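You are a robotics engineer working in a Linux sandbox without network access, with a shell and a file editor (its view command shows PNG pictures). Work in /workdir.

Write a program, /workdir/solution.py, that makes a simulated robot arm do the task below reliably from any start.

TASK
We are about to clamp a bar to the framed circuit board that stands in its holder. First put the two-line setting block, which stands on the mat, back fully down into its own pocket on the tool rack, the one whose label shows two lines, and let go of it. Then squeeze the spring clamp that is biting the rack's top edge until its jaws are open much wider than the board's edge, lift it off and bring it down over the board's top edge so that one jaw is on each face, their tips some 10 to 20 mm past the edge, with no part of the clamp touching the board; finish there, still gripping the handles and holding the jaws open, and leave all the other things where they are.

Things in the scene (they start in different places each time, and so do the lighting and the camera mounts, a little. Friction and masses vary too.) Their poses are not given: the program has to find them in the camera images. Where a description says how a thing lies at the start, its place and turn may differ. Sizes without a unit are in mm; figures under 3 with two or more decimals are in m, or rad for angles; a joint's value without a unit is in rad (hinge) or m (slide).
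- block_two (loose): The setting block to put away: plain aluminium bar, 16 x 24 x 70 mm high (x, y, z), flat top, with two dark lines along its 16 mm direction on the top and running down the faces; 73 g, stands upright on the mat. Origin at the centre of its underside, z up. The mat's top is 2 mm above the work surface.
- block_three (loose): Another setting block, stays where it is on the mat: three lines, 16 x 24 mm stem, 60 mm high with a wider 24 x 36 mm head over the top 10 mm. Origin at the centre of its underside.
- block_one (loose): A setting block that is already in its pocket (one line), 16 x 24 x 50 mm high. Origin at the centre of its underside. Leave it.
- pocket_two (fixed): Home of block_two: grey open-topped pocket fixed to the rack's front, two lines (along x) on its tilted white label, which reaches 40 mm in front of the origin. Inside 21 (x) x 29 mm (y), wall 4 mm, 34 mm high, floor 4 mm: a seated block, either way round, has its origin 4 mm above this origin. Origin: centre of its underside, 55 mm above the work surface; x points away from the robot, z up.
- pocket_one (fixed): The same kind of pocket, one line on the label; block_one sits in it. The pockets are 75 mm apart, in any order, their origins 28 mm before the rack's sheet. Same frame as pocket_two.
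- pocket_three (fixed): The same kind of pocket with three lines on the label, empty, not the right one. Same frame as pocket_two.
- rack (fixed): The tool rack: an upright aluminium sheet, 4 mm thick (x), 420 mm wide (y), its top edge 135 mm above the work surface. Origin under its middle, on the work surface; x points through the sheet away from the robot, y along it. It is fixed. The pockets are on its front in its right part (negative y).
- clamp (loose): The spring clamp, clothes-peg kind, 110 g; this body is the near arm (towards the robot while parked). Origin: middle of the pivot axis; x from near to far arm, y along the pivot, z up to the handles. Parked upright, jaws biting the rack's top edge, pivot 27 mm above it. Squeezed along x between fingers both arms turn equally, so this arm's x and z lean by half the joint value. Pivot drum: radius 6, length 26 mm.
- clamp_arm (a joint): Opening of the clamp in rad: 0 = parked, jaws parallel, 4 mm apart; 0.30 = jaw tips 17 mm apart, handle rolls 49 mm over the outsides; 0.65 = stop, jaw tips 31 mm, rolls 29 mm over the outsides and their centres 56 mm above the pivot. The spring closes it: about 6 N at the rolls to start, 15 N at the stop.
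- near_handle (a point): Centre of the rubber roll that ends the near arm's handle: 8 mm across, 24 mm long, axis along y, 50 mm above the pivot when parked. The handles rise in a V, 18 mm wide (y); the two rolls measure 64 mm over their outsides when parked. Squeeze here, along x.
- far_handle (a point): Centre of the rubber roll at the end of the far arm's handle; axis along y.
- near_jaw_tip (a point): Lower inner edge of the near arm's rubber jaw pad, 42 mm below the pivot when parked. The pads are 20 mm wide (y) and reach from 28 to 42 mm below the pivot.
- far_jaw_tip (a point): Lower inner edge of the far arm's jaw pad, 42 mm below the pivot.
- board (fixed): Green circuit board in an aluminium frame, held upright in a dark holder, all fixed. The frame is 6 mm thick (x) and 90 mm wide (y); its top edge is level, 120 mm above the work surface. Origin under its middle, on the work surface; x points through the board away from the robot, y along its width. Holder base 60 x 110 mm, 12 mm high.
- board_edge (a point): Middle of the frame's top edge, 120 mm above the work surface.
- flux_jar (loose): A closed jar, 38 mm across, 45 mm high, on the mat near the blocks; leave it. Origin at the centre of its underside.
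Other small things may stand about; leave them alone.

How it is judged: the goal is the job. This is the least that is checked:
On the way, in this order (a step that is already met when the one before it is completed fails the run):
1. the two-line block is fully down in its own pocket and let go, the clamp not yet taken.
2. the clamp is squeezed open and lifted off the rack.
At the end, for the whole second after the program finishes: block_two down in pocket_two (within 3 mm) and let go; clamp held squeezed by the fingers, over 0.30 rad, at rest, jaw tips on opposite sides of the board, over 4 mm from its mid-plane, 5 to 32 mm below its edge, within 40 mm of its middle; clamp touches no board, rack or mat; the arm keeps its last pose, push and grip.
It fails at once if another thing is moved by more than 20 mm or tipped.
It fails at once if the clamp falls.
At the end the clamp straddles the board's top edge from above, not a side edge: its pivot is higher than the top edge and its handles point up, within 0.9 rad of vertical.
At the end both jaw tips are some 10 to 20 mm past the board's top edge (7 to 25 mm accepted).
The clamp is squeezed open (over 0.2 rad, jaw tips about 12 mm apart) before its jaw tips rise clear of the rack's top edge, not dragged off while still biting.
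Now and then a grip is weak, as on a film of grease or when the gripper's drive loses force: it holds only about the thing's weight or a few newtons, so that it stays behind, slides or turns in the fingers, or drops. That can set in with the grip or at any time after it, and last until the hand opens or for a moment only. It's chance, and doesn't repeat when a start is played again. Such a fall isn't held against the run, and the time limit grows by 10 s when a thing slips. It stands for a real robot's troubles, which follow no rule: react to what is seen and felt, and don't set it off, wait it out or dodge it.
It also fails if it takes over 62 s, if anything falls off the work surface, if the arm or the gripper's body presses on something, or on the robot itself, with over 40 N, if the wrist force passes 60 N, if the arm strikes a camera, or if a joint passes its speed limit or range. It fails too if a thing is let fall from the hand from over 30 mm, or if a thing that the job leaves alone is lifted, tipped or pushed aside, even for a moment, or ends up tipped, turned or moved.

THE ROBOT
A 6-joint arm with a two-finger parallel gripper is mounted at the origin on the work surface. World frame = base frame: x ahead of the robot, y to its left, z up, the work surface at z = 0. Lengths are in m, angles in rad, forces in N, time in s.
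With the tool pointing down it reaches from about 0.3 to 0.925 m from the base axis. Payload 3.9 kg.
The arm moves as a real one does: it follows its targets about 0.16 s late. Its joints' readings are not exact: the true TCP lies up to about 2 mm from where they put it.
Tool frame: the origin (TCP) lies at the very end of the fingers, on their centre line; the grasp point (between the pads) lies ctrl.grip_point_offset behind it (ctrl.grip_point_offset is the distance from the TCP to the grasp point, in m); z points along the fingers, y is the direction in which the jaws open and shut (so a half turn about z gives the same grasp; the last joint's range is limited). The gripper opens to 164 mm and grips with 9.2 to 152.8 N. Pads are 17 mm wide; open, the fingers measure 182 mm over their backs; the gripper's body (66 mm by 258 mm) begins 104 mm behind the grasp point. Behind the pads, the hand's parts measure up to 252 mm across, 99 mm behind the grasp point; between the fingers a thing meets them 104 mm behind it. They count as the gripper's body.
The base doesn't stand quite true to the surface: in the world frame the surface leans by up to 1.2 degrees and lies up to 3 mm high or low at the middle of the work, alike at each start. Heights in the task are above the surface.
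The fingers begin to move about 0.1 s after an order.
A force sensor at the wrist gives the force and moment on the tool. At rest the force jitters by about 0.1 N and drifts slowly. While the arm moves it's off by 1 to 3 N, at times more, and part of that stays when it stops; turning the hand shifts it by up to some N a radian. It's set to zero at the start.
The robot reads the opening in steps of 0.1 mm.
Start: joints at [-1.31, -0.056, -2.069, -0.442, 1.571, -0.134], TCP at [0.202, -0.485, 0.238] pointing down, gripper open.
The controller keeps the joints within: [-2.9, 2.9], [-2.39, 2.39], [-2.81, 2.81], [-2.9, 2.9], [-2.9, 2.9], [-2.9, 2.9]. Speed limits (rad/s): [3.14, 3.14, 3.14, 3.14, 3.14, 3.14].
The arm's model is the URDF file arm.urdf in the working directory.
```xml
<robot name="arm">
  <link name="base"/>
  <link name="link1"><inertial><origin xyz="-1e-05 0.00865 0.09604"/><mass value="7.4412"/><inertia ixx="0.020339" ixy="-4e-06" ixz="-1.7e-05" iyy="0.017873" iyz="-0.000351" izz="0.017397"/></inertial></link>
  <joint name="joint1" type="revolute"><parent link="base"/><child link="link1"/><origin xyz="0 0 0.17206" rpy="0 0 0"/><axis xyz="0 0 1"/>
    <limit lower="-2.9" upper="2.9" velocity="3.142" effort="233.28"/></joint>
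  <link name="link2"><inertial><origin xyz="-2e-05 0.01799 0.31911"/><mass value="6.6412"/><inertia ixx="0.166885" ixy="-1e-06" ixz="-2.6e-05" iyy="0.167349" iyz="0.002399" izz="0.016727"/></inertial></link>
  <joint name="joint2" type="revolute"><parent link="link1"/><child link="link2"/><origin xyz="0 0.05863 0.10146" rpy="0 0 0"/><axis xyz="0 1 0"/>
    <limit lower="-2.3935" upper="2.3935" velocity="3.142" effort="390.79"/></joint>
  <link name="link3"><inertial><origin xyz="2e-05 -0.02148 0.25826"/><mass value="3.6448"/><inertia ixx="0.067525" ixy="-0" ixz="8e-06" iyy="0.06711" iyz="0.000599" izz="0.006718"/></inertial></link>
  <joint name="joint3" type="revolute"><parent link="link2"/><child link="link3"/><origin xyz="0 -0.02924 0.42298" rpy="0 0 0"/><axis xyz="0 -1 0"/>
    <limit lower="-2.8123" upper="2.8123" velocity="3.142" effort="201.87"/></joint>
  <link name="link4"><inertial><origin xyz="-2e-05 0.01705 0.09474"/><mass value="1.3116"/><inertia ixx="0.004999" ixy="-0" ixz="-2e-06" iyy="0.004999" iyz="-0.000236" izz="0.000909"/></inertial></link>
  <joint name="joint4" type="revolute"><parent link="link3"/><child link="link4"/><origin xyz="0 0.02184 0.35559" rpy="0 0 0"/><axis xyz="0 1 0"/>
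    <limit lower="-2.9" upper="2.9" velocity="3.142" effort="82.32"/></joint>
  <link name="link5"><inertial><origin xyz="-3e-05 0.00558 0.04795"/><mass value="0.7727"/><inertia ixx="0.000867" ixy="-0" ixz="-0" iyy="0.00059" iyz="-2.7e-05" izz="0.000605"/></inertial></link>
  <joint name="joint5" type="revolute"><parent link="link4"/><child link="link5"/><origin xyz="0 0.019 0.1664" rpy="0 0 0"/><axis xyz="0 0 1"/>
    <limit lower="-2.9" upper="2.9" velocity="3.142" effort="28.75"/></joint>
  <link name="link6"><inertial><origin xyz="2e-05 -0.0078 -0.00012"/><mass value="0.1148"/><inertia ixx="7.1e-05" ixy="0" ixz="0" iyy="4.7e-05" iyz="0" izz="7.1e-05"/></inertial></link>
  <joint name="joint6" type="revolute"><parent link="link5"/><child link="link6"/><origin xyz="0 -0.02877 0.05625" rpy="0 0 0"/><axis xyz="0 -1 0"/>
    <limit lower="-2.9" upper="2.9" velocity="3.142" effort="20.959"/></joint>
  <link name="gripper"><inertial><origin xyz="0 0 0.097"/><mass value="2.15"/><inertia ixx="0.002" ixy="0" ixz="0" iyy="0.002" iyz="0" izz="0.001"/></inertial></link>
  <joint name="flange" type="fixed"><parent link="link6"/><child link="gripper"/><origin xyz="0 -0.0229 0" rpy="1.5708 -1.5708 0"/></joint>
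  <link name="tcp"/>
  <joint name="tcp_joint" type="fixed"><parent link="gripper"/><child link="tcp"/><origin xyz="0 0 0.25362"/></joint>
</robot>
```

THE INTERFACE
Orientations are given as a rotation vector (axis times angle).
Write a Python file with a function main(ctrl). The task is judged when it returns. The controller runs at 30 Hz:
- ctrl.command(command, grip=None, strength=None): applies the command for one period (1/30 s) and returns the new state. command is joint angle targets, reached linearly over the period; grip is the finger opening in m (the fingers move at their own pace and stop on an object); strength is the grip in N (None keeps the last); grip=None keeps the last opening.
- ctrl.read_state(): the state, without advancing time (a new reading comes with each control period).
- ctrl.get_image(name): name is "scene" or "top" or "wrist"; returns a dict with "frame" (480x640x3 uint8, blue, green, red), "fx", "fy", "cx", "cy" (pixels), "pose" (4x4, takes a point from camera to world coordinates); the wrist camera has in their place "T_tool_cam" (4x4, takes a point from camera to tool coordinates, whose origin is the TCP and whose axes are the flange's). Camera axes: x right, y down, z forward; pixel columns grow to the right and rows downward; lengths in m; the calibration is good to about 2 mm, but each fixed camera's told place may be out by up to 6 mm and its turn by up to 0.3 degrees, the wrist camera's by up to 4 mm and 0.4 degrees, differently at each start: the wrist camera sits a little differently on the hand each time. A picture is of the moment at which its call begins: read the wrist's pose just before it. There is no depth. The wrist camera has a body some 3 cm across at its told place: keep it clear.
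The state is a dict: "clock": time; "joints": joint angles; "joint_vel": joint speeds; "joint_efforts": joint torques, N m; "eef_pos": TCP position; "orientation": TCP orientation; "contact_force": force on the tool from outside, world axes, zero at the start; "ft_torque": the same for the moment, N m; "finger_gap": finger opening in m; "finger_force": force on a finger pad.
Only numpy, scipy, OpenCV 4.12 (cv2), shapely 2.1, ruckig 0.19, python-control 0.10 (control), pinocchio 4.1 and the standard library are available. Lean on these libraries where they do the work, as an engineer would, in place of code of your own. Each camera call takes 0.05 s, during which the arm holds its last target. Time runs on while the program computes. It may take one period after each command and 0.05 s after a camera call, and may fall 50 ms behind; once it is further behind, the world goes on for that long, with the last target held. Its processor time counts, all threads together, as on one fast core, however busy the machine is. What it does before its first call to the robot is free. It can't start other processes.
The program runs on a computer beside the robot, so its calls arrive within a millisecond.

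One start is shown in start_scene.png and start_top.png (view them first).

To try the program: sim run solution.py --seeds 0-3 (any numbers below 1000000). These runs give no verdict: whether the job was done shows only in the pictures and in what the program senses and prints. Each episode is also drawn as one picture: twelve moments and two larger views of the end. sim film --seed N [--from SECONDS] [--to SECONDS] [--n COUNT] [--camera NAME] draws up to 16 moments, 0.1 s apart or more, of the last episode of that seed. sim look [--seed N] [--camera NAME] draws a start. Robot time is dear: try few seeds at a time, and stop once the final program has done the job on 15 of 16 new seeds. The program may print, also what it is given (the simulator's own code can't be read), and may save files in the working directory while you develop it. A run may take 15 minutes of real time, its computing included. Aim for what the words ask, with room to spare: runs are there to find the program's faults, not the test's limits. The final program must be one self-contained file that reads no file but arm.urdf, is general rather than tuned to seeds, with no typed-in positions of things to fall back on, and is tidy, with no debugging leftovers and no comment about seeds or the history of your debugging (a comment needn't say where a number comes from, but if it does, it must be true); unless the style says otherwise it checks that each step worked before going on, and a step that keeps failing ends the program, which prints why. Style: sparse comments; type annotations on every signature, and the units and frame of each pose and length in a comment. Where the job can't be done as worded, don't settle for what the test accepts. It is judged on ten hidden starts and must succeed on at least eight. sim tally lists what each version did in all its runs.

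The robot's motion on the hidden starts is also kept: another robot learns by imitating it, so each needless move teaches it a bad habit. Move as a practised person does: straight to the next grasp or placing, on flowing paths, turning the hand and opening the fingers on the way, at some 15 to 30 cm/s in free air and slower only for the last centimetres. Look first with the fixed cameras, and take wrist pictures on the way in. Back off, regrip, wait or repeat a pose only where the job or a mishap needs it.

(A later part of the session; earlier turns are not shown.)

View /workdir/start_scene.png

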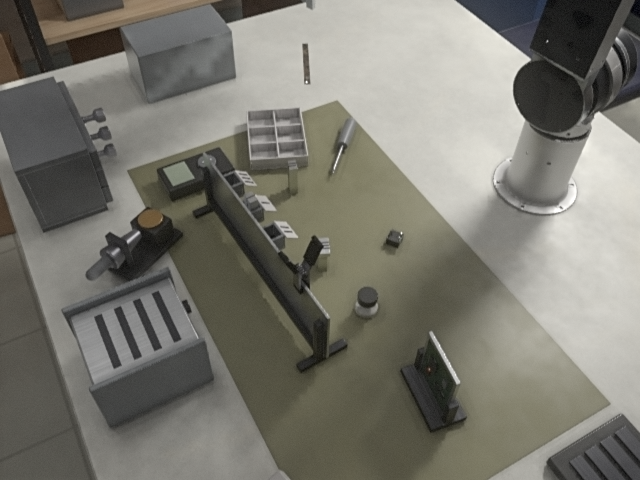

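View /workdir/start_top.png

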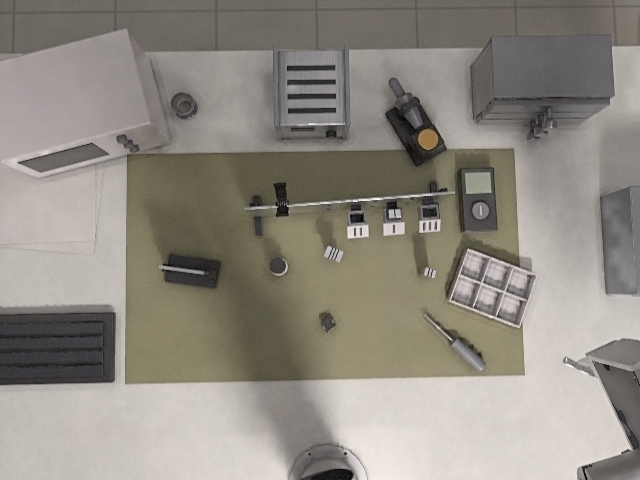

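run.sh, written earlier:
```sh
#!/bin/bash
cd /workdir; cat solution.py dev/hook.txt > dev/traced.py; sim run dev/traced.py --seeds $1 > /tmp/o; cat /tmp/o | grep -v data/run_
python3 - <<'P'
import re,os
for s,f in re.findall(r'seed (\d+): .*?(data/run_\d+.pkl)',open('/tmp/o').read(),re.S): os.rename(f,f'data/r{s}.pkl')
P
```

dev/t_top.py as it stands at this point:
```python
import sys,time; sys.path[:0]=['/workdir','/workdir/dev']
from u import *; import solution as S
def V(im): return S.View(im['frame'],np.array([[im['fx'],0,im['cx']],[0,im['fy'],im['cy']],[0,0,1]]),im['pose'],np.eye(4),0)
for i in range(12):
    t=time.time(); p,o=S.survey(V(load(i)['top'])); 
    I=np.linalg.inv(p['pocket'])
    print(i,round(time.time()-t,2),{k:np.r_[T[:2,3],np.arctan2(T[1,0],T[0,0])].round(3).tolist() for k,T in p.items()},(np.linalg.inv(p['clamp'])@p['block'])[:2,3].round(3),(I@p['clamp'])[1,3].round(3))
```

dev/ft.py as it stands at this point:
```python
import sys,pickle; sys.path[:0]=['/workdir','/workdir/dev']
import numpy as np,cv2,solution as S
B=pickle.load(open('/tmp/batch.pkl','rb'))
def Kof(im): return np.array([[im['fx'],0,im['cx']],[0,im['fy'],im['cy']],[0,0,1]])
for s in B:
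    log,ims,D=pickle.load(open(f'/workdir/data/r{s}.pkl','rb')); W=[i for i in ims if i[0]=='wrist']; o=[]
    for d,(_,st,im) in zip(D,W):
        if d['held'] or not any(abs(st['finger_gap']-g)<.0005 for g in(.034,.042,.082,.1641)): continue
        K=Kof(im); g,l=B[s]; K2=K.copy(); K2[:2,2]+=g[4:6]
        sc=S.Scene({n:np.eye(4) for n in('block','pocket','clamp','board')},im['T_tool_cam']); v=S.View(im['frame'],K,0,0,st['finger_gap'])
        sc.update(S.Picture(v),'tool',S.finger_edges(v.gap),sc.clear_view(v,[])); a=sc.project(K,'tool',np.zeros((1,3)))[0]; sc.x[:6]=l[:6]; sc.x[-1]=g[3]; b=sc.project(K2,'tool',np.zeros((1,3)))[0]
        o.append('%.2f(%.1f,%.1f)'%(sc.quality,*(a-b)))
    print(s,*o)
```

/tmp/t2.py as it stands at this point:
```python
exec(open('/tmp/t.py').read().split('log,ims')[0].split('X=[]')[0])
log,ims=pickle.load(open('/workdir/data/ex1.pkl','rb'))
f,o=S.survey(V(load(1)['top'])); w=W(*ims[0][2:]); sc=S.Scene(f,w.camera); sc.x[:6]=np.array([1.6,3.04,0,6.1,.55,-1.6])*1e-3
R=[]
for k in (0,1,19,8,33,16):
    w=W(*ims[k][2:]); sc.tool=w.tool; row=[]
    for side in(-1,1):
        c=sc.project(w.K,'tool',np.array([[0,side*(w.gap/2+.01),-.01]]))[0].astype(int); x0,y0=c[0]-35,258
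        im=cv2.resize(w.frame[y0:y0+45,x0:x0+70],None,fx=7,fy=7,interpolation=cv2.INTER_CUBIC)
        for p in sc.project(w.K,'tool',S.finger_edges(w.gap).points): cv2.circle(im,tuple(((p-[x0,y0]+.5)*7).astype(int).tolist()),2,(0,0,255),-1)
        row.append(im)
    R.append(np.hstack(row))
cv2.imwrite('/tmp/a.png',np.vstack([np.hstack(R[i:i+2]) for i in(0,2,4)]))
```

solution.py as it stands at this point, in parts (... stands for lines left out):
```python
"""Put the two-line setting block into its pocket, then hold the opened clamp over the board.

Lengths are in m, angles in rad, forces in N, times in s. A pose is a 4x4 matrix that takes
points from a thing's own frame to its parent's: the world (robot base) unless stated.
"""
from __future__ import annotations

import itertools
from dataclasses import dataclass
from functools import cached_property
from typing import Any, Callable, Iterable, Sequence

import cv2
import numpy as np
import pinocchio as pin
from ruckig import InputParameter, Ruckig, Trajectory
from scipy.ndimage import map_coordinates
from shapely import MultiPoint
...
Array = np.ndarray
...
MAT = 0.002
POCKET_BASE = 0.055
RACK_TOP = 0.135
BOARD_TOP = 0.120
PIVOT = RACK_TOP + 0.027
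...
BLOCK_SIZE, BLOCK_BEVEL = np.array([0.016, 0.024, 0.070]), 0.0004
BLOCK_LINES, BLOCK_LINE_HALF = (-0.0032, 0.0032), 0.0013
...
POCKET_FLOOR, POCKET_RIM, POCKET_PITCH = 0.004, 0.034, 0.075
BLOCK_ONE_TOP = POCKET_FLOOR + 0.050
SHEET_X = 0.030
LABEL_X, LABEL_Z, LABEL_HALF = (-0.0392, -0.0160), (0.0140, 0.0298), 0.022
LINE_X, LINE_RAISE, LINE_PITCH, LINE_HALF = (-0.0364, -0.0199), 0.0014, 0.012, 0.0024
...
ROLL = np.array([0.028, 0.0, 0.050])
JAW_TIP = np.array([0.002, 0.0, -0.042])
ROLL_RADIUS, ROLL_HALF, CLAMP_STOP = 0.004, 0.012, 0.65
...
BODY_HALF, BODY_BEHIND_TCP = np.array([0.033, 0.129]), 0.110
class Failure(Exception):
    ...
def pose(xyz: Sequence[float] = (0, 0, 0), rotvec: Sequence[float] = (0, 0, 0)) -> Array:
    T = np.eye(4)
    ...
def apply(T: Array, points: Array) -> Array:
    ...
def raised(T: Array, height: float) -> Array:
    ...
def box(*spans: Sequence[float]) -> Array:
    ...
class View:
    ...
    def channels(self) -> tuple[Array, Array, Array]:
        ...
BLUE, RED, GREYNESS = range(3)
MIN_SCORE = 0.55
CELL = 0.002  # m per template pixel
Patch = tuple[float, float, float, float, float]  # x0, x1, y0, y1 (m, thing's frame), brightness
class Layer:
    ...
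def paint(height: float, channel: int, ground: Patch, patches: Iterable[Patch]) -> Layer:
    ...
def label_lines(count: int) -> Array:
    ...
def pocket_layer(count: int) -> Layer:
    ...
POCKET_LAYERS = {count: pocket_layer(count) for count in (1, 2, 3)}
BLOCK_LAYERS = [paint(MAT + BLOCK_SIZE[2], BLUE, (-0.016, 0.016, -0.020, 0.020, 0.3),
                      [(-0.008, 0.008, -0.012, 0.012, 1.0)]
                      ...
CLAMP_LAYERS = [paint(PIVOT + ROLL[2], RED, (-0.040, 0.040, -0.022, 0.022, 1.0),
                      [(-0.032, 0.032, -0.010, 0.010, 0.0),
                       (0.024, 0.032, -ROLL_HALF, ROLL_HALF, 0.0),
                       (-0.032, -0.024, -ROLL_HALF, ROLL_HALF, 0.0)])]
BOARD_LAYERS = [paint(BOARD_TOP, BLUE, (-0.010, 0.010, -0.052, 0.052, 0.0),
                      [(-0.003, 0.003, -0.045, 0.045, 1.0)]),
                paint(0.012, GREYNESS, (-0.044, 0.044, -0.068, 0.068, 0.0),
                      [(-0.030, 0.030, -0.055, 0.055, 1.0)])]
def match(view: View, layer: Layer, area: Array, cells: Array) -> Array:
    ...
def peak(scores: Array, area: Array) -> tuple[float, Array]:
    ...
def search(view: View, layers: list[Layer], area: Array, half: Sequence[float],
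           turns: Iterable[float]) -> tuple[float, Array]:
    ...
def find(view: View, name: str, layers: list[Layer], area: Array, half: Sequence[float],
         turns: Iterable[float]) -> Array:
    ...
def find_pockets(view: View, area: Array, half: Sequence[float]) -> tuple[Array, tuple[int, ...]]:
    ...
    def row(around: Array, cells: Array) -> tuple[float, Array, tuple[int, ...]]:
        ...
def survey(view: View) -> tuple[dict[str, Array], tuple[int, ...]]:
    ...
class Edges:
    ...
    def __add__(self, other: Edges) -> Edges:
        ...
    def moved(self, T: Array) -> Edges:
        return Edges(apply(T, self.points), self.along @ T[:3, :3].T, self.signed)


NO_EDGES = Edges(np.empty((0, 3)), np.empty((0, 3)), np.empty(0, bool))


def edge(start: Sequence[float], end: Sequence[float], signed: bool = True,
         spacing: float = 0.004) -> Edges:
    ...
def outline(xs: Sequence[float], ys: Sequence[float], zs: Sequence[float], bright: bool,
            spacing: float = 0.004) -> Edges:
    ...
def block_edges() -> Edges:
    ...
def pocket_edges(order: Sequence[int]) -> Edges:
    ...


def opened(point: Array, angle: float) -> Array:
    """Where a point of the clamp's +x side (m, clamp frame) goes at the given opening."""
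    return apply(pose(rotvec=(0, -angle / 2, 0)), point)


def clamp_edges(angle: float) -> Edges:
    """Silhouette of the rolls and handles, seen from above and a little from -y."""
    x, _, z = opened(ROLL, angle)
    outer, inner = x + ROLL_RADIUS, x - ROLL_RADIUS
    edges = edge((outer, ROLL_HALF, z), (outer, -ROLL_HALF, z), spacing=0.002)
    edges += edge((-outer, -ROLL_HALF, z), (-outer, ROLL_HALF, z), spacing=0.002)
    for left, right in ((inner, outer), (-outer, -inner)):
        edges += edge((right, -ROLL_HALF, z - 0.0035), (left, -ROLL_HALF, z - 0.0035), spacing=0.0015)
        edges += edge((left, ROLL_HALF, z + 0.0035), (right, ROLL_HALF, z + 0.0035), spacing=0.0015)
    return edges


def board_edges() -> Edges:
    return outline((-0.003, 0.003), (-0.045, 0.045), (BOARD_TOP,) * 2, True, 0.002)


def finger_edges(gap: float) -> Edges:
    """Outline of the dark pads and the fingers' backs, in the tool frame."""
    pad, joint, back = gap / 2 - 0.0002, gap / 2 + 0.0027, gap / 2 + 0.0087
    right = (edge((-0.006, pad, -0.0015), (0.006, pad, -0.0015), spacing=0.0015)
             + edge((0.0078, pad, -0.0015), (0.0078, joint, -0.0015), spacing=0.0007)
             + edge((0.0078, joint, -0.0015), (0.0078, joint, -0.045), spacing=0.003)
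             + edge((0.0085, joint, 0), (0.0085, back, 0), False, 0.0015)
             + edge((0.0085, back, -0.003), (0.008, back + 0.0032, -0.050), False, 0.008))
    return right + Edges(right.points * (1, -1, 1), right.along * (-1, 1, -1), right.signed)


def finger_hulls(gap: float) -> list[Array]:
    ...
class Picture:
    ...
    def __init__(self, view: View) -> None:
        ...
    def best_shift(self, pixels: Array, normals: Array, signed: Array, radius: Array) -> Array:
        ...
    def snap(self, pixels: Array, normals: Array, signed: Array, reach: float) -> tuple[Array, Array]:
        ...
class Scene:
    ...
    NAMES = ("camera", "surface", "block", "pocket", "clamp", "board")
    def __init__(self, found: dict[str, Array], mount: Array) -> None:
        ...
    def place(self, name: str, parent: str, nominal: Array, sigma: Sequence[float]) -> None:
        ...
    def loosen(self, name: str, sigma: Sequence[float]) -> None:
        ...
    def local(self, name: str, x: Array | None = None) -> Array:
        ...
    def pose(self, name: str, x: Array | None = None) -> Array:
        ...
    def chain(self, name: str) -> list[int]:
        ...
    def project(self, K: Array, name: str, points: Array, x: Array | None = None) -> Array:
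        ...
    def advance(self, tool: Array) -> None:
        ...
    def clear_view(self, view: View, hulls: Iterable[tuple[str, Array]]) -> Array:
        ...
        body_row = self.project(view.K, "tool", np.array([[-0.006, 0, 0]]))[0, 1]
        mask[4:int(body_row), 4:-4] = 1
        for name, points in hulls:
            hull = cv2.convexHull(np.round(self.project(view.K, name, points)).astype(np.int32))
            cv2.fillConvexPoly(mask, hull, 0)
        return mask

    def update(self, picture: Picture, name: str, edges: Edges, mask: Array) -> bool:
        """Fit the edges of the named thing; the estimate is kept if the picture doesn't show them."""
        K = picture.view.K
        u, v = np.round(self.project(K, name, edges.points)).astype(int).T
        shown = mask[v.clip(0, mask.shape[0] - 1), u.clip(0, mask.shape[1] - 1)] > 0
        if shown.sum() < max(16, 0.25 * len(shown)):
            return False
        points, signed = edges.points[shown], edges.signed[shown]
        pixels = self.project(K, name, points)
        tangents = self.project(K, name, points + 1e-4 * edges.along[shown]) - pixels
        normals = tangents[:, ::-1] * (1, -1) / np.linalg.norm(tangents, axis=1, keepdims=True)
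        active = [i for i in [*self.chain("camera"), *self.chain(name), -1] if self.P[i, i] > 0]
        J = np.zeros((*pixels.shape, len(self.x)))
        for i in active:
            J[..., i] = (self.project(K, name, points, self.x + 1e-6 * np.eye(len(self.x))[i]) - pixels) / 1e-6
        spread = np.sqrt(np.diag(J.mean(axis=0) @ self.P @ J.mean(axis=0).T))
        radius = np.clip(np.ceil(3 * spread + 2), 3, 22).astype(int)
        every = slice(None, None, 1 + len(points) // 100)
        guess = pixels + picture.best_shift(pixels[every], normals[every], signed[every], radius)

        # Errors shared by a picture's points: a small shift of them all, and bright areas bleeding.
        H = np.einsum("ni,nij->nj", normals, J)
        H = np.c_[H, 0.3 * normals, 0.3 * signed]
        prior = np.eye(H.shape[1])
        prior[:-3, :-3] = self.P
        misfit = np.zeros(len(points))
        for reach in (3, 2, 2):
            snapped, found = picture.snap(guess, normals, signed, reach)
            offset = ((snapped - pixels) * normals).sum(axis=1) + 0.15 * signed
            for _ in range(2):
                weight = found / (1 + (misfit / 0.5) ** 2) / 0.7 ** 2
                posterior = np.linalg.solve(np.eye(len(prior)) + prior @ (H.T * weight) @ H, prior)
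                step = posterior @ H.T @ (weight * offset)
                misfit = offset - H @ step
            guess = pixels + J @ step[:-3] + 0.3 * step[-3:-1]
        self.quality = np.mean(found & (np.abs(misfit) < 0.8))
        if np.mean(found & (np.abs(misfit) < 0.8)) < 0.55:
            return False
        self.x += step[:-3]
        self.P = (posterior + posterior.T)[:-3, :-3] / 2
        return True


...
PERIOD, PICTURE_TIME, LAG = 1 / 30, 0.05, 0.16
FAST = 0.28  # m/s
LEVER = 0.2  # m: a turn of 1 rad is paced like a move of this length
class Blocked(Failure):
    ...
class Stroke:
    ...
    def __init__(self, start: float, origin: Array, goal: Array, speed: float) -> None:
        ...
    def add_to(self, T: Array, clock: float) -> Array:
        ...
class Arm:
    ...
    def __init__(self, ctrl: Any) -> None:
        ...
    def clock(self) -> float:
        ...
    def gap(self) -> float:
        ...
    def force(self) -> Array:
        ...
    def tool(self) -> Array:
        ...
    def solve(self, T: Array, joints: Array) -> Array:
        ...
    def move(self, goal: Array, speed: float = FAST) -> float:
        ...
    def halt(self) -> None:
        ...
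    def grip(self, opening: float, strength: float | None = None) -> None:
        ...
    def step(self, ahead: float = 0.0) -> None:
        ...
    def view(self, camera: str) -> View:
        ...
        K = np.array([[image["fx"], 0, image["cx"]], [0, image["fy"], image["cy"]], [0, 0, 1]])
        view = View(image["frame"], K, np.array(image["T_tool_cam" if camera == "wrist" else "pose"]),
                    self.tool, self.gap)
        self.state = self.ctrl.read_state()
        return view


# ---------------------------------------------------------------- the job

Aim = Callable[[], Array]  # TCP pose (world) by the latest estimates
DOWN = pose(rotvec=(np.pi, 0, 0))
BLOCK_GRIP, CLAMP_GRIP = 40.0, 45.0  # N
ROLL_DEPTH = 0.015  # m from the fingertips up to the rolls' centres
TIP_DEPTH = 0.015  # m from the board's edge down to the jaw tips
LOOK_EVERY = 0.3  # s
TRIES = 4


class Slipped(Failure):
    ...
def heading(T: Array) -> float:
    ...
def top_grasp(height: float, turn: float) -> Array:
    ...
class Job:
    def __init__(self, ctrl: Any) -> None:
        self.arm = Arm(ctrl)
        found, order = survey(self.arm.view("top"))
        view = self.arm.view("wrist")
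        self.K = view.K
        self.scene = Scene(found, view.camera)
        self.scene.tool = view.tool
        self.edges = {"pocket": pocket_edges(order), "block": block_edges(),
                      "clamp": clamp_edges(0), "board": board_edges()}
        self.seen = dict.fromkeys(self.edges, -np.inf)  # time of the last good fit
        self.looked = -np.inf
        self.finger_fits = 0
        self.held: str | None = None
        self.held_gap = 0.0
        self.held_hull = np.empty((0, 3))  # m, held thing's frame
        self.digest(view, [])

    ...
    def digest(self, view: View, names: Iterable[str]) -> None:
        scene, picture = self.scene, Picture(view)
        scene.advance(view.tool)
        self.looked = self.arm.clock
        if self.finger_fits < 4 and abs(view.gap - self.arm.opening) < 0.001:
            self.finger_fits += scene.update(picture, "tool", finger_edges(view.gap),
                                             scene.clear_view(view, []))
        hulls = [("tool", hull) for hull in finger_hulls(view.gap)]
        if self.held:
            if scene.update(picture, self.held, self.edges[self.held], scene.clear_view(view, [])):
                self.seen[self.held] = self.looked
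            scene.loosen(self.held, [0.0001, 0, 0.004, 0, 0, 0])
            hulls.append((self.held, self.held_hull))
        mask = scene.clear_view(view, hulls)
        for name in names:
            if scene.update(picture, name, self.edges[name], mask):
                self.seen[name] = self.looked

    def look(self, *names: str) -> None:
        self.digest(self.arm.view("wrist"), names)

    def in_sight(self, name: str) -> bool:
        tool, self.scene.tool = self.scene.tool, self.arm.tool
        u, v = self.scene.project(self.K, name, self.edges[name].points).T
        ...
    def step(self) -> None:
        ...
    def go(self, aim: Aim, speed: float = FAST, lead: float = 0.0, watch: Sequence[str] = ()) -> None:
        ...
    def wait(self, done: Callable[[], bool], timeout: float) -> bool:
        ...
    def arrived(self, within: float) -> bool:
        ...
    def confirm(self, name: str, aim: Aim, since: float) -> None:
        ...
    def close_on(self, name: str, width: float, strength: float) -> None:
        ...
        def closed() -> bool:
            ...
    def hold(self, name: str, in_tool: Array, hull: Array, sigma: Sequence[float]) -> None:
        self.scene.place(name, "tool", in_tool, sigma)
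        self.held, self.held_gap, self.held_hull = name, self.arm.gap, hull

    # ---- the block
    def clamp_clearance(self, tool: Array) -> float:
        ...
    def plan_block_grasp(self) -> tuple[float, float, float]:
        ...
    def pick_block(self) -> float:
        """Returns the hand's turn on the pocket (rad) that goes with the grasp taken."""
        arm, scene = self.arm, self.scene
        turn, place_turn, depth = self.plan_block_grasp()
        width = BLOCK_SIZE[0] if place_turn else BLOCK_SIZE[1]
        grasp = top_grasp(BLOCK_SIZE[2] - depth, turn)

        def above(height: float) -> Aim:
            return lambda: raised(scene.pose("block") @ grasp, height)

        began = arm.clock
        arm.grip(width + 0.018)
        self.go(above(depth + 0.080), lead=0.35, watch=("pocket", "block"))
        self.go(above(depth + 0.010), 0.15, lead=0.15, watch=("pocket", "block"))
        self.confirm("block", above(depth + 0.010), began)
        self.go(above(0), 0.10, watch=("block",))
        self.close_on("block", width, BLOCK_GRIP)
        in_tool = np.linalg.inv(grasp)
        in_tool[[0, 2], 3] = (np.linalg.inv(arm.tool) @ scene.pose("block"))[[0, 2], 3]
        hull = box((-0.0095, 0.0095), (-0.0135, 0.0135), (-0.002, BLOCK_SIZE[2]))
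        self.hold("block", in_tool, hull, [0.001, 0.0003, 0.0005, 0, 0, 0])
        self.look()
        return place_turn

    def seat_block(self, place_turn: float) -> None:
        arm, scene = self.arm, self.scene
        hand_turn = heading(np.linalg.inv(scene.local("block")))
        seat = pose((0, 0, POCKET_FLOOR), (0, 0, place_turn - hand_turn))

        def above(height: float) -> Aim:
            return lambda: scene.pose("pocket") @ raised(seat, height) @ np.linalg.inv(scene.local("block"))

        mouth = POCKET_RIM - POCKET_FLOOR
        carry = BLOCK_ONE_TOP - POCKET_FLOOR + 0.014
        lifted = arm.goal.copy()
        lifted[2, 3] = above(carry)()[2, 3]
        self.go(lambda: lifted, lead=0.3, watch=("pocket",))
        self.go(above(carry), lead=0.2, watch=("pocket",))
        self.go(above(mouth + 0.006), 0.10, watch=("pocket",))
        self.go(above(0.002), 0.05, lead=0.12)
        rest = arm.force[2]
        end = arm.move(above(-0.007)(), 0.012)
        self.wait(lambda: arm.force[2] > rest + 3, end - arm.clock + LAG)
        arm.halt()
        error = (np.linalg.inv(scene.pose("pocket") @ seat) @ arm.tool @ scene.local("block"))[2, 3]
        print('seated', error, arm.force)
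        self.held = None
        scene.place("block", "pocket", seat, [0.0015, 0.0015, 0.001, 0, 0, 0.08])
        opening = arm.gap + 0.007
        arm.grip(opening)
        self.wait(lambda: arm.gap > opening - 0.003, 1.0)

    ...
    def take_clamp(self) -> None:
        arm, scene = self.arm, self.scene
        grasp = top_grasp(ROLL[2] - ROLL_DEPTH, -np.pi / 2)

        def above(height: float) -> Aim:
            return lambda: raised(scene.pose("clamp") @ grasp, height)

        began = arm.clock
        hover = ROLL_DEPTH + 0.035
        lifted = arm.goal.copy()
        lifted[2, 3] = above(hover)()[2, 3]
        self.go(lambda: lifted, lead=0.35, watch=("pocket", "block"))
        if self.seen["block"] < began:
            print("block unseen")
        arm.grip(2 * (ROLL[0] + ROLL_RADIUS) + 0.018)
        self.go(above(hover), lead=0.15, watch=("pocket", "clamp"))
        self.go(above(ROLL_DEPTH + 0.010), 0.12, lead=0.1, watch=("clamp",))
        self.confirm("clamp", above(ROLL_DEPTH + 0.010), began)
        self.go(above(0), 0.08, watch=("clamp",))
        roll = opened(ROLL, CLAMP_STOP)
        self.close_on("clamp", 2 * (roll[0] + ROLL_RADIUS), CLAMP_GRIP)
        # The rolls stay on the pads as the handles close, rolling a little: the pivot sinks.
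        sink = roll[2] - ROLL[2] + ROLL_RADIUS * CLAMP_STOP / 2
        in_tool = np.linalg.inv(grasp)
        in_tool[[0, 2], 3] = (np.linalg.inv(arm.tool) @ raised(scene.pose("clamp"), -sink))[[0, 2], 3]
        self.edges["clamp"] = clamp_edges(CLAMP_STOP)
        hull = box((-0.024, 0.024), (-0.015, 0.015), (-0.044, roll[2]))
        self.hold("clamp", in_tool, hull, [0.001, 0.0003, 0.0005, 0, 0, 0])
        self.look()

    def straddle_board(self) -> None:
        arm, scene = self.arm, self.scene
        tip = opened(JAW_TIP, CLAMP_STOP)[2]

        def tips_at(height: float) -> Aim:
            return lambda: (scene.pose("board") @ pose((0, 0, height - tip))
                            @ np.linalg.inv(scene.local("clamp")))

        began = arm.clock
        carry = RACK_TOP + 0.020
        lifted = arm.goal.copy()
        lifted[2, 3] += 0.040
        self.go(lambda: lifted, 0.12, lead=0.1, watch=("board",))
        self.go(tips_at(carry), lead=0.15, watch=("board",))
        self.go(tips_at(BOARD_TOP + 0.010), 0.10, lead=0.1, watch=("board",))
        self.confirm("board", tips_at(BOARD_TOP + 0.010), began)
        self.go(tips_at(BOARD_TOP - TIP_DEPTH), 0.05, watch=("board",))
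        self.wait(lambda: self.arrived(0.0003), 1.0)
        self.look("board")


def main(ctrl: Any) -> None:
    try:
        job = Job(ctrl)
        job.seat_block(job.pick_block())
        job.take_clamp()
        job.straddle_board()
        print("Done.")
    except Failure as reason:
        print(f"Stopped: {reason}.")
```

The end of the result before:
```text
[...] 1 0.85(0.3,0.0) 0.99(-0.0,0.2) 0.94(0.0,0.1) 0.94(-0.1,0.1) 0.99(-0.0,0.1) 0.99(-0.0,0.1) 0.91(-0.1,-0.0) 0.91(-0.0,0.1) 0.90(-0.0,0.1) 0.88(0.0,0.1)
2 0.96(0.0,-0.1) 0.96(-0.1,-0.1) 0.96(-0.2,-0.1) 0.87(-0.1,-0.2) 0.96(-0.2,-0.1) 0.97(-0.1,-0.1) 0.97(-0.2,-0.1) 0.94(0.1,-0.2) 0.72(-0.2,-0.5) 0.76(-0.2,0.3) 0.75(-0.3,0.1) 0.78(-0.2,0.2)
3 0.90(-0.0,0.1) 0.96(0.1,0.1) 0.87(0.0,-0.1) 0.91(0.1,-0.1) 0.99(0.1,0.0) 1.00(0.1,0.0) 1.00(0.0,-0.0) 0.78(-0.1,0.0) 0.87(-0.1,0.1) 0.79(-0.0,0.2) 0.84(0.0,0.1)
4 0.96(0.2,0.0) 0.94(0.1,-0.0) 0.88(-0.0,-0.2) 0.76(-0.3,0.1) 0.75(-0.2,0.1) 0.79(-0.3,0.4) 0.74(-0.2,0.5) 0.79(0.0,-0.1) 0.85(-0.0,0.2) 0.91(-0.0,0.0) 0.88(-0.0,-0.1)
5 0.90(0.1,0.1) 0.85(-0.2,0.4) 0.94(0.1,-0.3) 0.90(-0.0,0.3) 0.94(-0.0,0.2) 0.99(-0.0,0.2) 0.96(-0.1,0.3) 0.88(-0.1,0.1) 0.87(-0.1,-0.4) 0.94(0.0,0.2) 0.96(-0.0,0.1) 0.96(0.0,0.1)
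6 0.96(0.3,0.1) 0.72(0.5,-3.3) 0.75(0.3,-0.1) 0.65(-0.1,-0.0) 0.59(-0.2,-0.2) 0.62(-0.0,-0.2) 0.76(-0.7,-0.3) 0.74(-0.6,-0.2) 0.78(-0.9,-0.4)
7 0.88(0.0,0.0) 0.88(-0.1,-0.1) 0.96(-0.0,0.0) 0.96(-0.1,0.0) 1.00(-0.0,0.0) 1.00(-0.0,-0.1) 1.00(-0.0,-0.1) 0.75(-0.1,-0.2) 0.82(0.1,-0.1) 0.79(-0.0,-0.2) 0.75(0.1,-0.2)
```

```bash
cd /workdir; cat > dev/depth.py <<'E'
import sys,pickle; sys.path[:0]=['/workdir','/workdir/dev']
import numpy as np,cv2,solution as S
def Kof(im): return np.array([[im['fx'],0,im['cx']],[0,im['fy'],im['cy']],[0,0,1]])
# end picture of the scene camera, laid flat on the plane of the far jaw's tip, with a mm scale from the board's edge
o=[]
for s in eval(sys.argv[1]):
    log,ims,D=pickle.load(open(f'/workdir/data/r{s}.pkl','rb')); im=ims[-3][2]; B=D[-1]['poses']['board']
    P=Kof(im)@np.linalg.inv(im['pose'])[:3]@B; pr=lambda X:(lambda h:h[:,:2]/h[:,2:])(np.c_[X,np.ones(len(X))]@P.T)
    pic=S.Picture(S.View(im['frame'],0,0,0,0)); e=S.board_edges(); k=(e.points[:,1]>.018)|((e.points[:,1]<-.04)); px=pr(e.points[k]); t=pr(e.points[k]+1e-4*e.along[k])-px; N=t[:,::-1]*(1,-1)/np.linalg.norm(t,axis=1)[:,None]
    sh=pic.best_shift(px,N,e.signed[k],np.array([12,12])).astype(float)
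    for _ in range(3):
        sn,ok=pic.snap(px+sh,N,e.signed[k],2); sh=sh+np.linalg.lstsq(N[ok],((sn-px-sh)*N).sum(1)[ok],rcond=None)[0]
    c=(pr(np.array([[.01,0,.11]]))[0]+sh).astype(int)-[32,28]; f=cv2.resize(im['frame'][c[1]:c[1]+54,c[0]:c[0]+68],None,fx=7,fy=7,interpolation=cv2.INTER_CUBIC); f=(255*(f/255.)**.7).astype('u1')
    Q=lambda X:[tuple(((p+sh-c+.5)*7).astype(int).tolist()) for p in pr(np.array(X))]
    for p in Q(e.points[k]): cv2.circle(f,p,1,(0,255,255),-1)
    for d,col in((.010,(255,0,0)),(.015,(0,0,255)),(.020,(255,0,0))): cv2.line(f,*Q([[.0215,-.016,.12-d+.002],[.0215,.016,.12-d+.002]]),col,1)
    cv2.putText(f,str(s),(5,20),0,.7,(0,0,255),2); o.append(f)
while len(o)%4:o.append(o[0]*0)
cv2.imwrite('/tmp/a.png',np.vstack([np.hstack(o[i:i+4]) for i in range(0,len(o),4)]))
E
python3 dev/depth.py "range(1,8)"; python3 - <<'E'
import sys,pickle; sys.path[:0]=['/workdir']
import numpy as np, solution as S
log,ims,D=pickle.load(open('/workdir/data/r1.pkl','rb')); d=D[-5]; im=ims[-1][2]
T=np.linalg.inv(d['poses']['clamp'])@d['poses']['camera']
def bp(X,Y,y):
    u,v=260+X/8-.5,215+Y/8-.5; r=T[:3,:3]@[(u-im['cx'])/im['fx'],(v-im['cy'])/im['fy'],1]; return ((T[:3,3]+r*(y-T[1,3])/r[1])*1e3).round(1)
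for n,a in dict(jawLo=(138,195,-.01),jawLi=(205,195,-.01),jawLi2=(232,215,-.01),jawRo=(557,197,-.01),jawRi=(490,197,-.01),drumtop=(333,232,-.013),drumL=(282,245,-.013),drumR=(385,245,-.013),hL=(190,322,-.009),hR=(455,322,-.009),rollL=(118,428,-.012),rollLi=(232,428,-.012),rollR=(490,428,-.012),drumback=(325,522,.013)).items(): print(n,bp(*a))
E
```

View /tmp/a.png

```text
jawLo [ 22.4 -10.  -38.3]
jawLi [ 15.4 -10.  -38.3]
jawLi2 [ 11.8 -10.  -27.8]
jawRo [-21.2 -10.  -37.3]
jawRi [-14.2 -10.  -37.3]
drumtop [  0.6 -13.   -4.9]
drumL [  5. -13.   1.]
drumR [ -4.4 -13.    1. ]
hL [12.3 -9.  14.6]
hR [-10.9  -9.   14.5]
rollL [ 13.3 -12.   60.4]
rollLi [  5.  -12.   60.3]
rollR [-13.7 -12.   60.3]
drumback [ 1.2 13.   2.1]
```

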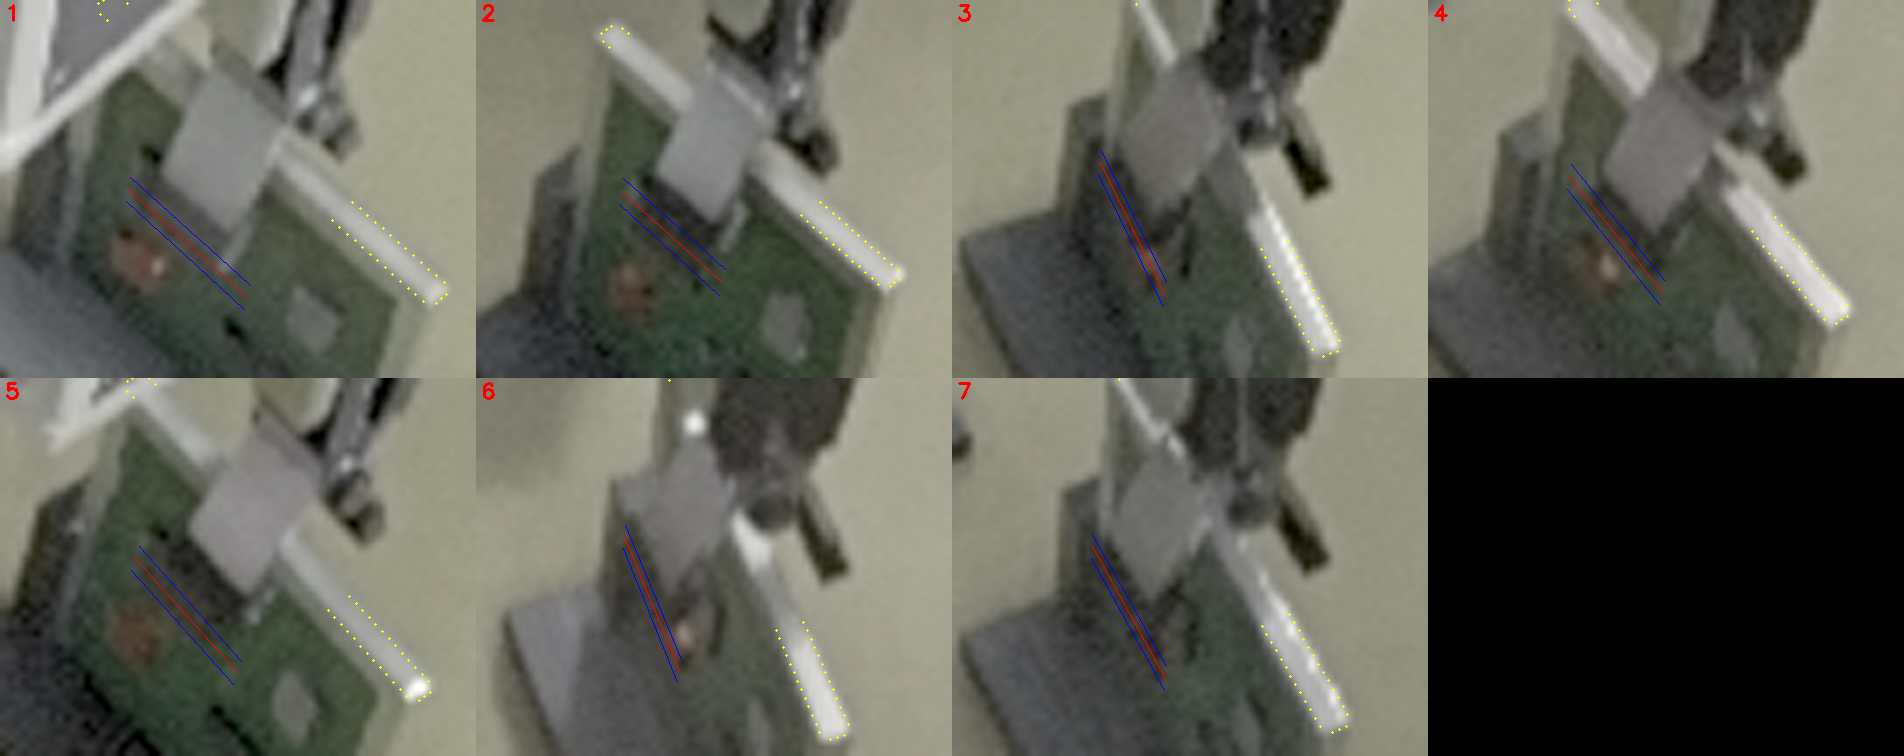

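```bash
cd /workdir; python3 - <<'E'
s=open('dev/depth.py').read()
a=s.index("    for d,col in");b=s.index("    cv2.putText")
s=s[:a]+"""    C=np.linalg.inv(B)@D[-1]['poses']['clamp']; an=np.linspace(0,6.28,16)
    L=[np.c_[.006*np.cos(an),an*0+.013,.006*np.sin(an)]]
    for sg in(1,-1):
        L.append(S.opened(np.array([[.002,.01,-.028],[.002,.01,-.042],[.009,.01,-.042],[.009,-.01 if sg>0 else .01,-.042]]),.68)*(sg,1,1))
    for l in L:
        q=Q(S.apply(C,l))
        for u,v in zip(q,q[1:]): cv2.line(f,u,v,(0,0,255),1)
"""+s[b:]
open('dev/depth.py','w').write(s)
E
python3 dev/depth.py "range(1,8)"
```

View /tmp/a.png

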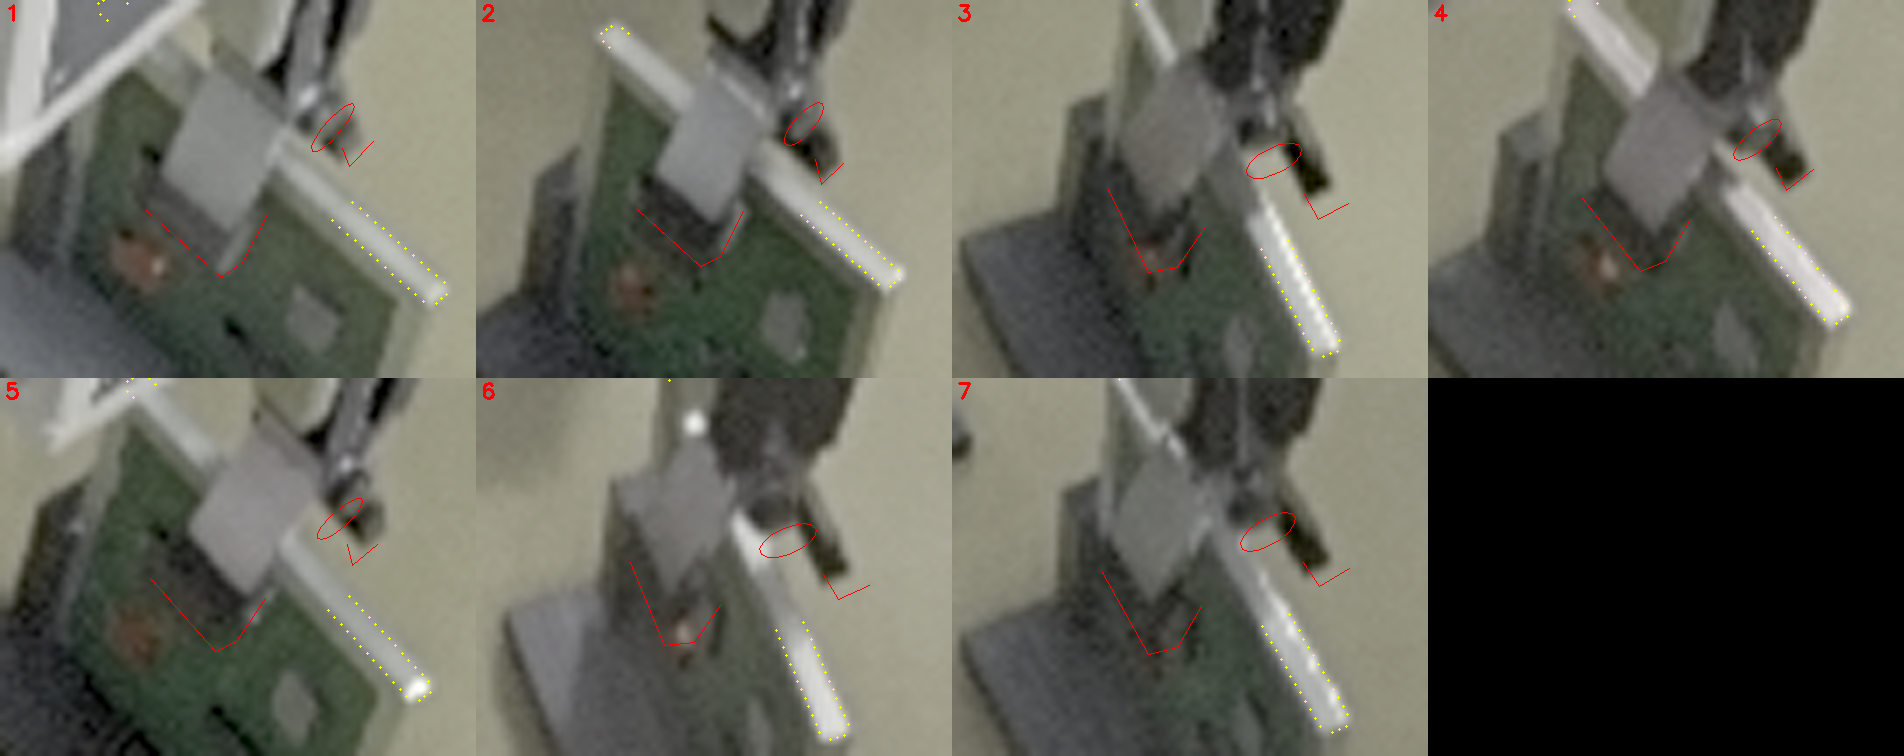

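```bash
cd /workdir; python3 - <<'E'
s=open('/workdir/solution.py').read()
def R(a,b,n=1):
    global s
    assert a in s,a
    s=s.replace(a,b)
a=s.index("def clamp_edges");b=s.index("def board_edges")
s=s[:a]+'''def parked_clamp_edges() -> Edges:
    """Silhouette of the rolls, seen from above."""
    x, _, z = ROLL
    outer, inner = x + ROLL_RADIUS, x - ROLL_RADIUS
    return (edge((outer, ROLL_HALF, z), (outer, -ROLL_HALF, z), spacing=0.002)
            + edge((outer, -ROLL_HALF, z - 0.0035), (inner, -ROLL_HALF, z - 0.0035), spacing=0.0015)
            + edge((inner, ROLL_HALF, z + 0.0035), (outer, ROLL_HALF, z + 0.0035), spacing=0.0015)
            ).mirrored(0)


def squeezed_clamp_edges() -> Edges:
    """Jaws, drum, handles and rolls as they show between the fingers, from the -y side."""
    jaw = [(0.0218, 0.002, -0.0378), (0.0218, -0.010, -0.0378), (0.0148, -0.010, -0.0378),
           (0.0112, -0.010, -0.028)]
    edges = sum((edge(a, b, spacing=0.002) for a, b in zip(jaw, jaw[1:])), NO_EDGES)
    return (edges + edge((0.0035, -0.013, -0.004), (0, -0.013, -0.0052), spacing=0.001)
            + edge((0.0116, -0.009, 0.0145), (0.005, -0.009, 0.0145), spacing=0.0012)
            + edge((0.0125, -0.012, 0.060), (0.0065, -0.012, 0.060), False, 0.001)).mirrored(0)


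'''+s[b:]
R("self.along @ T[:3, :3].T, self.signed)\n","""self.along @ T[:3, :3].T, self.signed)

    def mirrored(self, axis: int) -> Edges:
        \"\"\"These edges and their mirror image.\"\"\"
        flip = 1 - 2 * np.eye(3)[axis]
        return self + Edges(self.points * flip, -self.along * flip, self.signed)
""")
R("right + Edges(right.points * (1, -1, 1), right.along * (-1, 1, -1), right.signed)","right.mirrored(1)")
R("mask: Array) -> bool:","mask: Array,\n               agreement: float = 0.55) -> bool:")
R("< 0.8)) < 0.55:","< 0.8)) < agreement:")
R("import itertools\n","import copy\nimport itertools\n")
s=s[:s.index("\n\n# ---------------------------------------------------------------- the job")]
open('/workdir/dev/base.txt','w').write(s)
s=open('dev/task.txt').read()
R("clamp_edges(0)","parked_clamp_edges()");R("clamp_edges(CLAMP_STOP)","squeezed_clamp_edges()")
R("scene.clear_view(view, []))\n        hulls","scene.clear_view(view, []), 0.75)\n        hulls")
R("""            if scene.update(picture, self.held, self.edges[self.held], scene.clear_view(view, [])):
                self.seen[self.held] = self.looked
            scene.loosen(self.held, [0.0001, 0, 0.004, 0, 0, 0])
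""","""            self.track_held(picture)
""")
R("    def look(self,","""    def track_held(self, picture: Picture) -> None:
        name = self.held
        trial = copy.deepcopy(self.scene)
        trial.P[:] = 0
        settled = self.in_hand is not None
        swing = 0.05 * np.abs(trial.local(name)[1, :3])
        trial.loosen(name, [0.0003, 0.0003, 0.006, *swing] if settled else [0.001, 0.0005, 0.001, *swing / 5])
        if not trial.update(picture, name, self.edges[name], trial.clear_view(picture.view, [])):
            print(f'{self.looked:.2f} held {name} unseen', round(trial.quality,2))
            return
        self.seen[name] = self.looked
        if not settled:
            self.in_hand = trial.local(name)
        d = pin.log6(trial.local(name) @ np.linalg.inv(self.in_hand)).vector
        self.dbg.append((round(self.looked,1), *(d[[0,2,4]]*1e3).round(1).tolist(), round(float(trial.quality),2)))
        if not settled:
            self.scene.place(name, "tool", self.in_hand, [0] * 6)

    def look(self,""")
R("        self.held_gap = 0.0\n","        self.held_gap = 0.0\n        self.in_hand = None\n        self.dbg = []\n")
R("self.arm.gap, hull\n","self.arm.gap, hull\n        self.in_hand = None\n")
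R("hull, [0.001, 0.0003, 0.0005, 0, 0, 0])","hull, [0] * 6)")
R("ROLL_DEPTH = 0.015","ROLL_DEPTH = 0.022");R("40.0, 45.0","40.0, 40.0")
R("0.080), lead=0.35","0.080), lead=0.45");R("0.15, lead=0.15, watch=(\"pocket\", \"block\")","0.15, lead=0.28, watch=(\"pocket\", \"block\")")
R("lifted, lead=0.3,","lifted, lead=0.45,");R("above(carry), lead=0.2","above(carry), lead=0.35");R("0.006), 0.10, watch","0.006), 0.10, lead=0.2, watch")
R("above(0.002), 0.05, lead=0.12","above(0.003), 0.05, lead=0.14");R("above(-0.003)(), 0.012","above(-0.007)(), 0.015")
R("lifted, lead=0.35","lifted, lead=0.45");R("above(hover), lead=0.15","above(hover), lead=0.3");R("0.12, lead=0.1, watch=(\"clamp\",)","0.10, lead=0.25, watch=(\"clamp\",)");R("above(0), 0.08","above(0), 0.09")
R("0.12, lead=0.1, watch=(\"board\",)","0.15, lead=0.28, watch=(\"board\",)");R("carry), lead=0.15","carry), lead=0.3");R("0.10, lead=0.1, watch=(\"board","0.08, lead=0.2, watch=(\"board")
R('print("Done.")','print("Done.", job.dbg)')
open('dev/task.txt','w').write(s)
s=open('dev/hook.txt').read()
R("        fn=f","""        if PROBE and _ev[0].held=='clamp':
            j=_ev[0]; a=j.arm; z0=a.tool[2,3]; a.move(raised(a.goal,-.010),.04); j.wait(lambda:False,.6); f0=a.force[2]; a.move(raised(a.goal,-.018),.008); j.wait(lambda:a.force[2]>f0+2.5,2.5)
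            print('probe travel',round((z0-a.tool[2,3])*1e3,1),'gap',a.gap); a.halt(); a.move(raised(a.goal,z0-a.goal[2,3]),.05); j.wait(lambda:False,.6)
        fn=f""")
R("_main=main","_main=main; PROBE=1")
open('dev/hook.txt','w').write(s)
E
cat dev/base.txt dev/task.txt > solution.py; dev/run.sh 8-15 | grep -v drawn
```

```text
seed 8: ran (15.94 s, 0.21 s of it while the program computed)
  peaks (forces smoothed over 0.04 s; joint_speed as a share of its limit): {'wrist_N': 7.85, 'joint_speed': 0.35}
  printed:
    seated -0.0003623275933589895 [-4.50669356  0.89950757 10.52015629]
    Done. [(3.6, 0.0, 0.0, -0.0, 0.71), (4.0, -0.0, 0.5, 0.2, 0.79), (4.4, 0.1, 0.1, -1.6, 0.79), (4.8, 0.1, -0.2, -3.0, 0.75), (9.4, 0.0, -0.0, 0.0, 0.77), (9.8, 0.2, -1.3, -4.8, 0.82), (10.2, 0.1, -0.6, -2.4, 0.77), (10.6, 0.1, -0.6, -2.7, 0.7), (11.0, 0.6, -3.7, -19.5, 0.63), (11.4, 0.7, -4.0, -22.1, 0.65), (12.0, 0.5, -3.7, -19.1, 0.65)]
    probe travel 19.9 gap 0.027083999999999997
seed 9: ran (15.65 s, 0.2 s of it while the program computed)
  peaks (forces smoothed over 0.04 s; joint_speed as a share of its limit): {'wrist_N': 7.22, 'joint_speed': 0.36}
  printed:
    seated 0.0021982448076340727 [-2.78574334  0.87683779  4.59961791]
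    11.25 held clamp unseen 0.53
    Done. [(3.5, -0.0, 0.0, 0.0, 0.71), (4.0, -3.2, -13.3, 87.9, 0.67), (4.4, -3.2, -13.2, 88.1, 0.67), (4.8, -3.2, -13.2, 88.3, 0.67), (9.2, 0.0, 0.0, 0.0, 0.8), (9.6, 0.1, -0.6, -2.1, 0.85), (10.0, 0.1, -0.7, -2.0, 0.73), (10.4, 0.3, -0.9, -7.9, 0.68), (10.8, 0.5, -1.5, -13.2, 0.55), (11.8, 0.5, -2.6, -12.6, 0.62)]
    probe travel 18.9 gap 0.027232
seed 10: ran (16.76 s, 0.23 s of it while the program computed)
  peaks (forces smoothed over 0.04 s; joint_speed as a share of its limit): {'wrist_N': 9.08, 'joint_speed': 0.32}
  printed:
    4.81 held block unseen 0.54
    seated 0.0009344672420040362 [-0.86662732  0.14464061  4.25702142]
    11.91 held clamp unseen 0.47
    12.61 held clamp unseen 0.48
    Done. [(3.6, -0.0, 0.0, 0.0, 0.58), (4.0, 0.2, -0.9, -4.2, 0.58), (4.4, -0.0, -0.0, 0.2, 0.58), (9.5, -0.0, 0.0, -0.0, 0.88), (9.9, 0.2, -1.0, -3.4, 0.83), (10.3, 0.2, -0.9, -1.9, 0.88), (10.8, 0.1, -0.9, -1.4, 0.85), (11.2, 0.3, -1.8, -6.4, 0.6), (11.5, 0.5, -2.5, -15.3, 0.57), (12.3, 0.4, -2.3, -12.5, 0.58)]
    probe travel 21.5 gap 0.027232
seed 11: ran (7.71 s, 0.21 s of it while the program computed)
  peaks (forces smoothed over 0.04 s; joint_speed as a share of its limit): {'wrist_N': 27.2, 'joint_speed': 0.35}
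  printed:
    4.03 held block unseen 0.5
    4.44 held block unseen 0.5
    Stopped: the hand ran into something.
seed 12: ran (16.0 s, 0.22 s of it while the program computed)
  peaks (forces smoothed over 0.04 s; joint_speed as a share of its limit): {'wrist_N': 10.46, 'joint_speed': 0.41}
  printed:
    seated 0.0010140258955970288 [-1.55582121  0.27414249  7.29350206]
    Done. [(3.9, 0.0, 0.0, -0.0, 0.96), (4.3, -0.2, 1.2, 5.5, 1.0), (4.7, -0.3, 1.3, 7.3, 0.88), (5.2, -4.0, -8.2, 102.1, 0.71), (9.7, 0.0, -0.0, -0.0, 0.75), (10.1, 0.2, -0.9, -1.7, 0.8), (10.6, -0.0, 0.1, 0.5, 0.92), (11.0, 0.2, -1.3, -3.6, 0.78), (11.4, 0.0, -0.3, 0.4, 0.73), (11.8, 0.0, -0.2, 1.0, 0.72), (12.1, -0.0, -0.2, 2.0, 0.72)]
    probe travel 19.5 gap 0.027232
seed 13: ran (17.02 s, 0.18 s of it while the program computed)
  peaks (forces smoothed over 0.04 s; joint_speed as a share of its limit): {'wrist_N': 8.13, 'joint_speed': 0.36}
  printed:
    seated 0.0007728940159519859 [-2.18119953  1.16120369  7.51005598]
    Done. [(4.4, 0.0, 0.0, -0.0, 0.62), (4.8, -0.4, 2.2, 9.0, 0.67), (5.2, -0.3, 1.8, 6.4, 0.67), (5.5, -0.2, 1.5, 4.7, 0.67), (6.0, 4.1, 3.4, -91.4, 0.58), (10.3, -0.0, 0.0, 0.0, 0.77), (10.8, 0.1, -1.2, -0.3, 0.82), (11.2, 0.1, -0.3, 0.3, 0.85), (11.6, 0.1, -1.1, 0.6, 0.85), (12.0, -0.0, -0.9, 1.9, 0.63), (12.4, 0.2, -1.9, -3.8, 0.75), (12.8, 0.2, -1.2, -3.2, 0.58), (13.1, -0.1, -1.3, 3.7, 0.68)]
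    probe travel 19.8 gap 0.026935999999999998
seed 14: ran (5.61 s, 0.21 s of it while the program computed)
  peaks (forces smoothed over 0.04 s; joint_speed as a share of its limit): {'wrist_N': 3.43, 'joint_speed': 0.32}
  printed:
    Stopped: the block slipped from the fingers.
seed 15: ran (16.02 s, 0.21 s of it while the program computed)
  peaks (forces smoothed over 0.04 s; joint_speed as a share of its limit): {'wrist_N': 9.96, 'joint_speed': 0.42}
  printed:
    seated -0.0012454054947583573 [-1.92777979  0.52308048  7.61584188]
    Done. [(3.3, -0.0, -0.0, -0.0, 0.67), (3.7, -4.5, -5.8, 112.0, 0.71), (4.1, -4.6, -5.4, 113.5, 0.71), (4.6, -4.4, -6.3, 109.6, 0.71), (9.5, 0.0, 0.0, 0.0, 0.73), (10.0, 0.2, -1.2, -2.1, 0.72), (10.4, 0.2, -1.1, -0.9, 0.67), (10.8, 0.2, -0.2, -2.8, 0.55), (11.2, -0.1, -1.1, 4.9, 0.78), (11.6, 0.1, -2.0, 0.6, 0.63), (12.2, -0.1, -1.3, 5.0, 0.72)]
    probe travel 18.9 gap 0.027232
8 run
```

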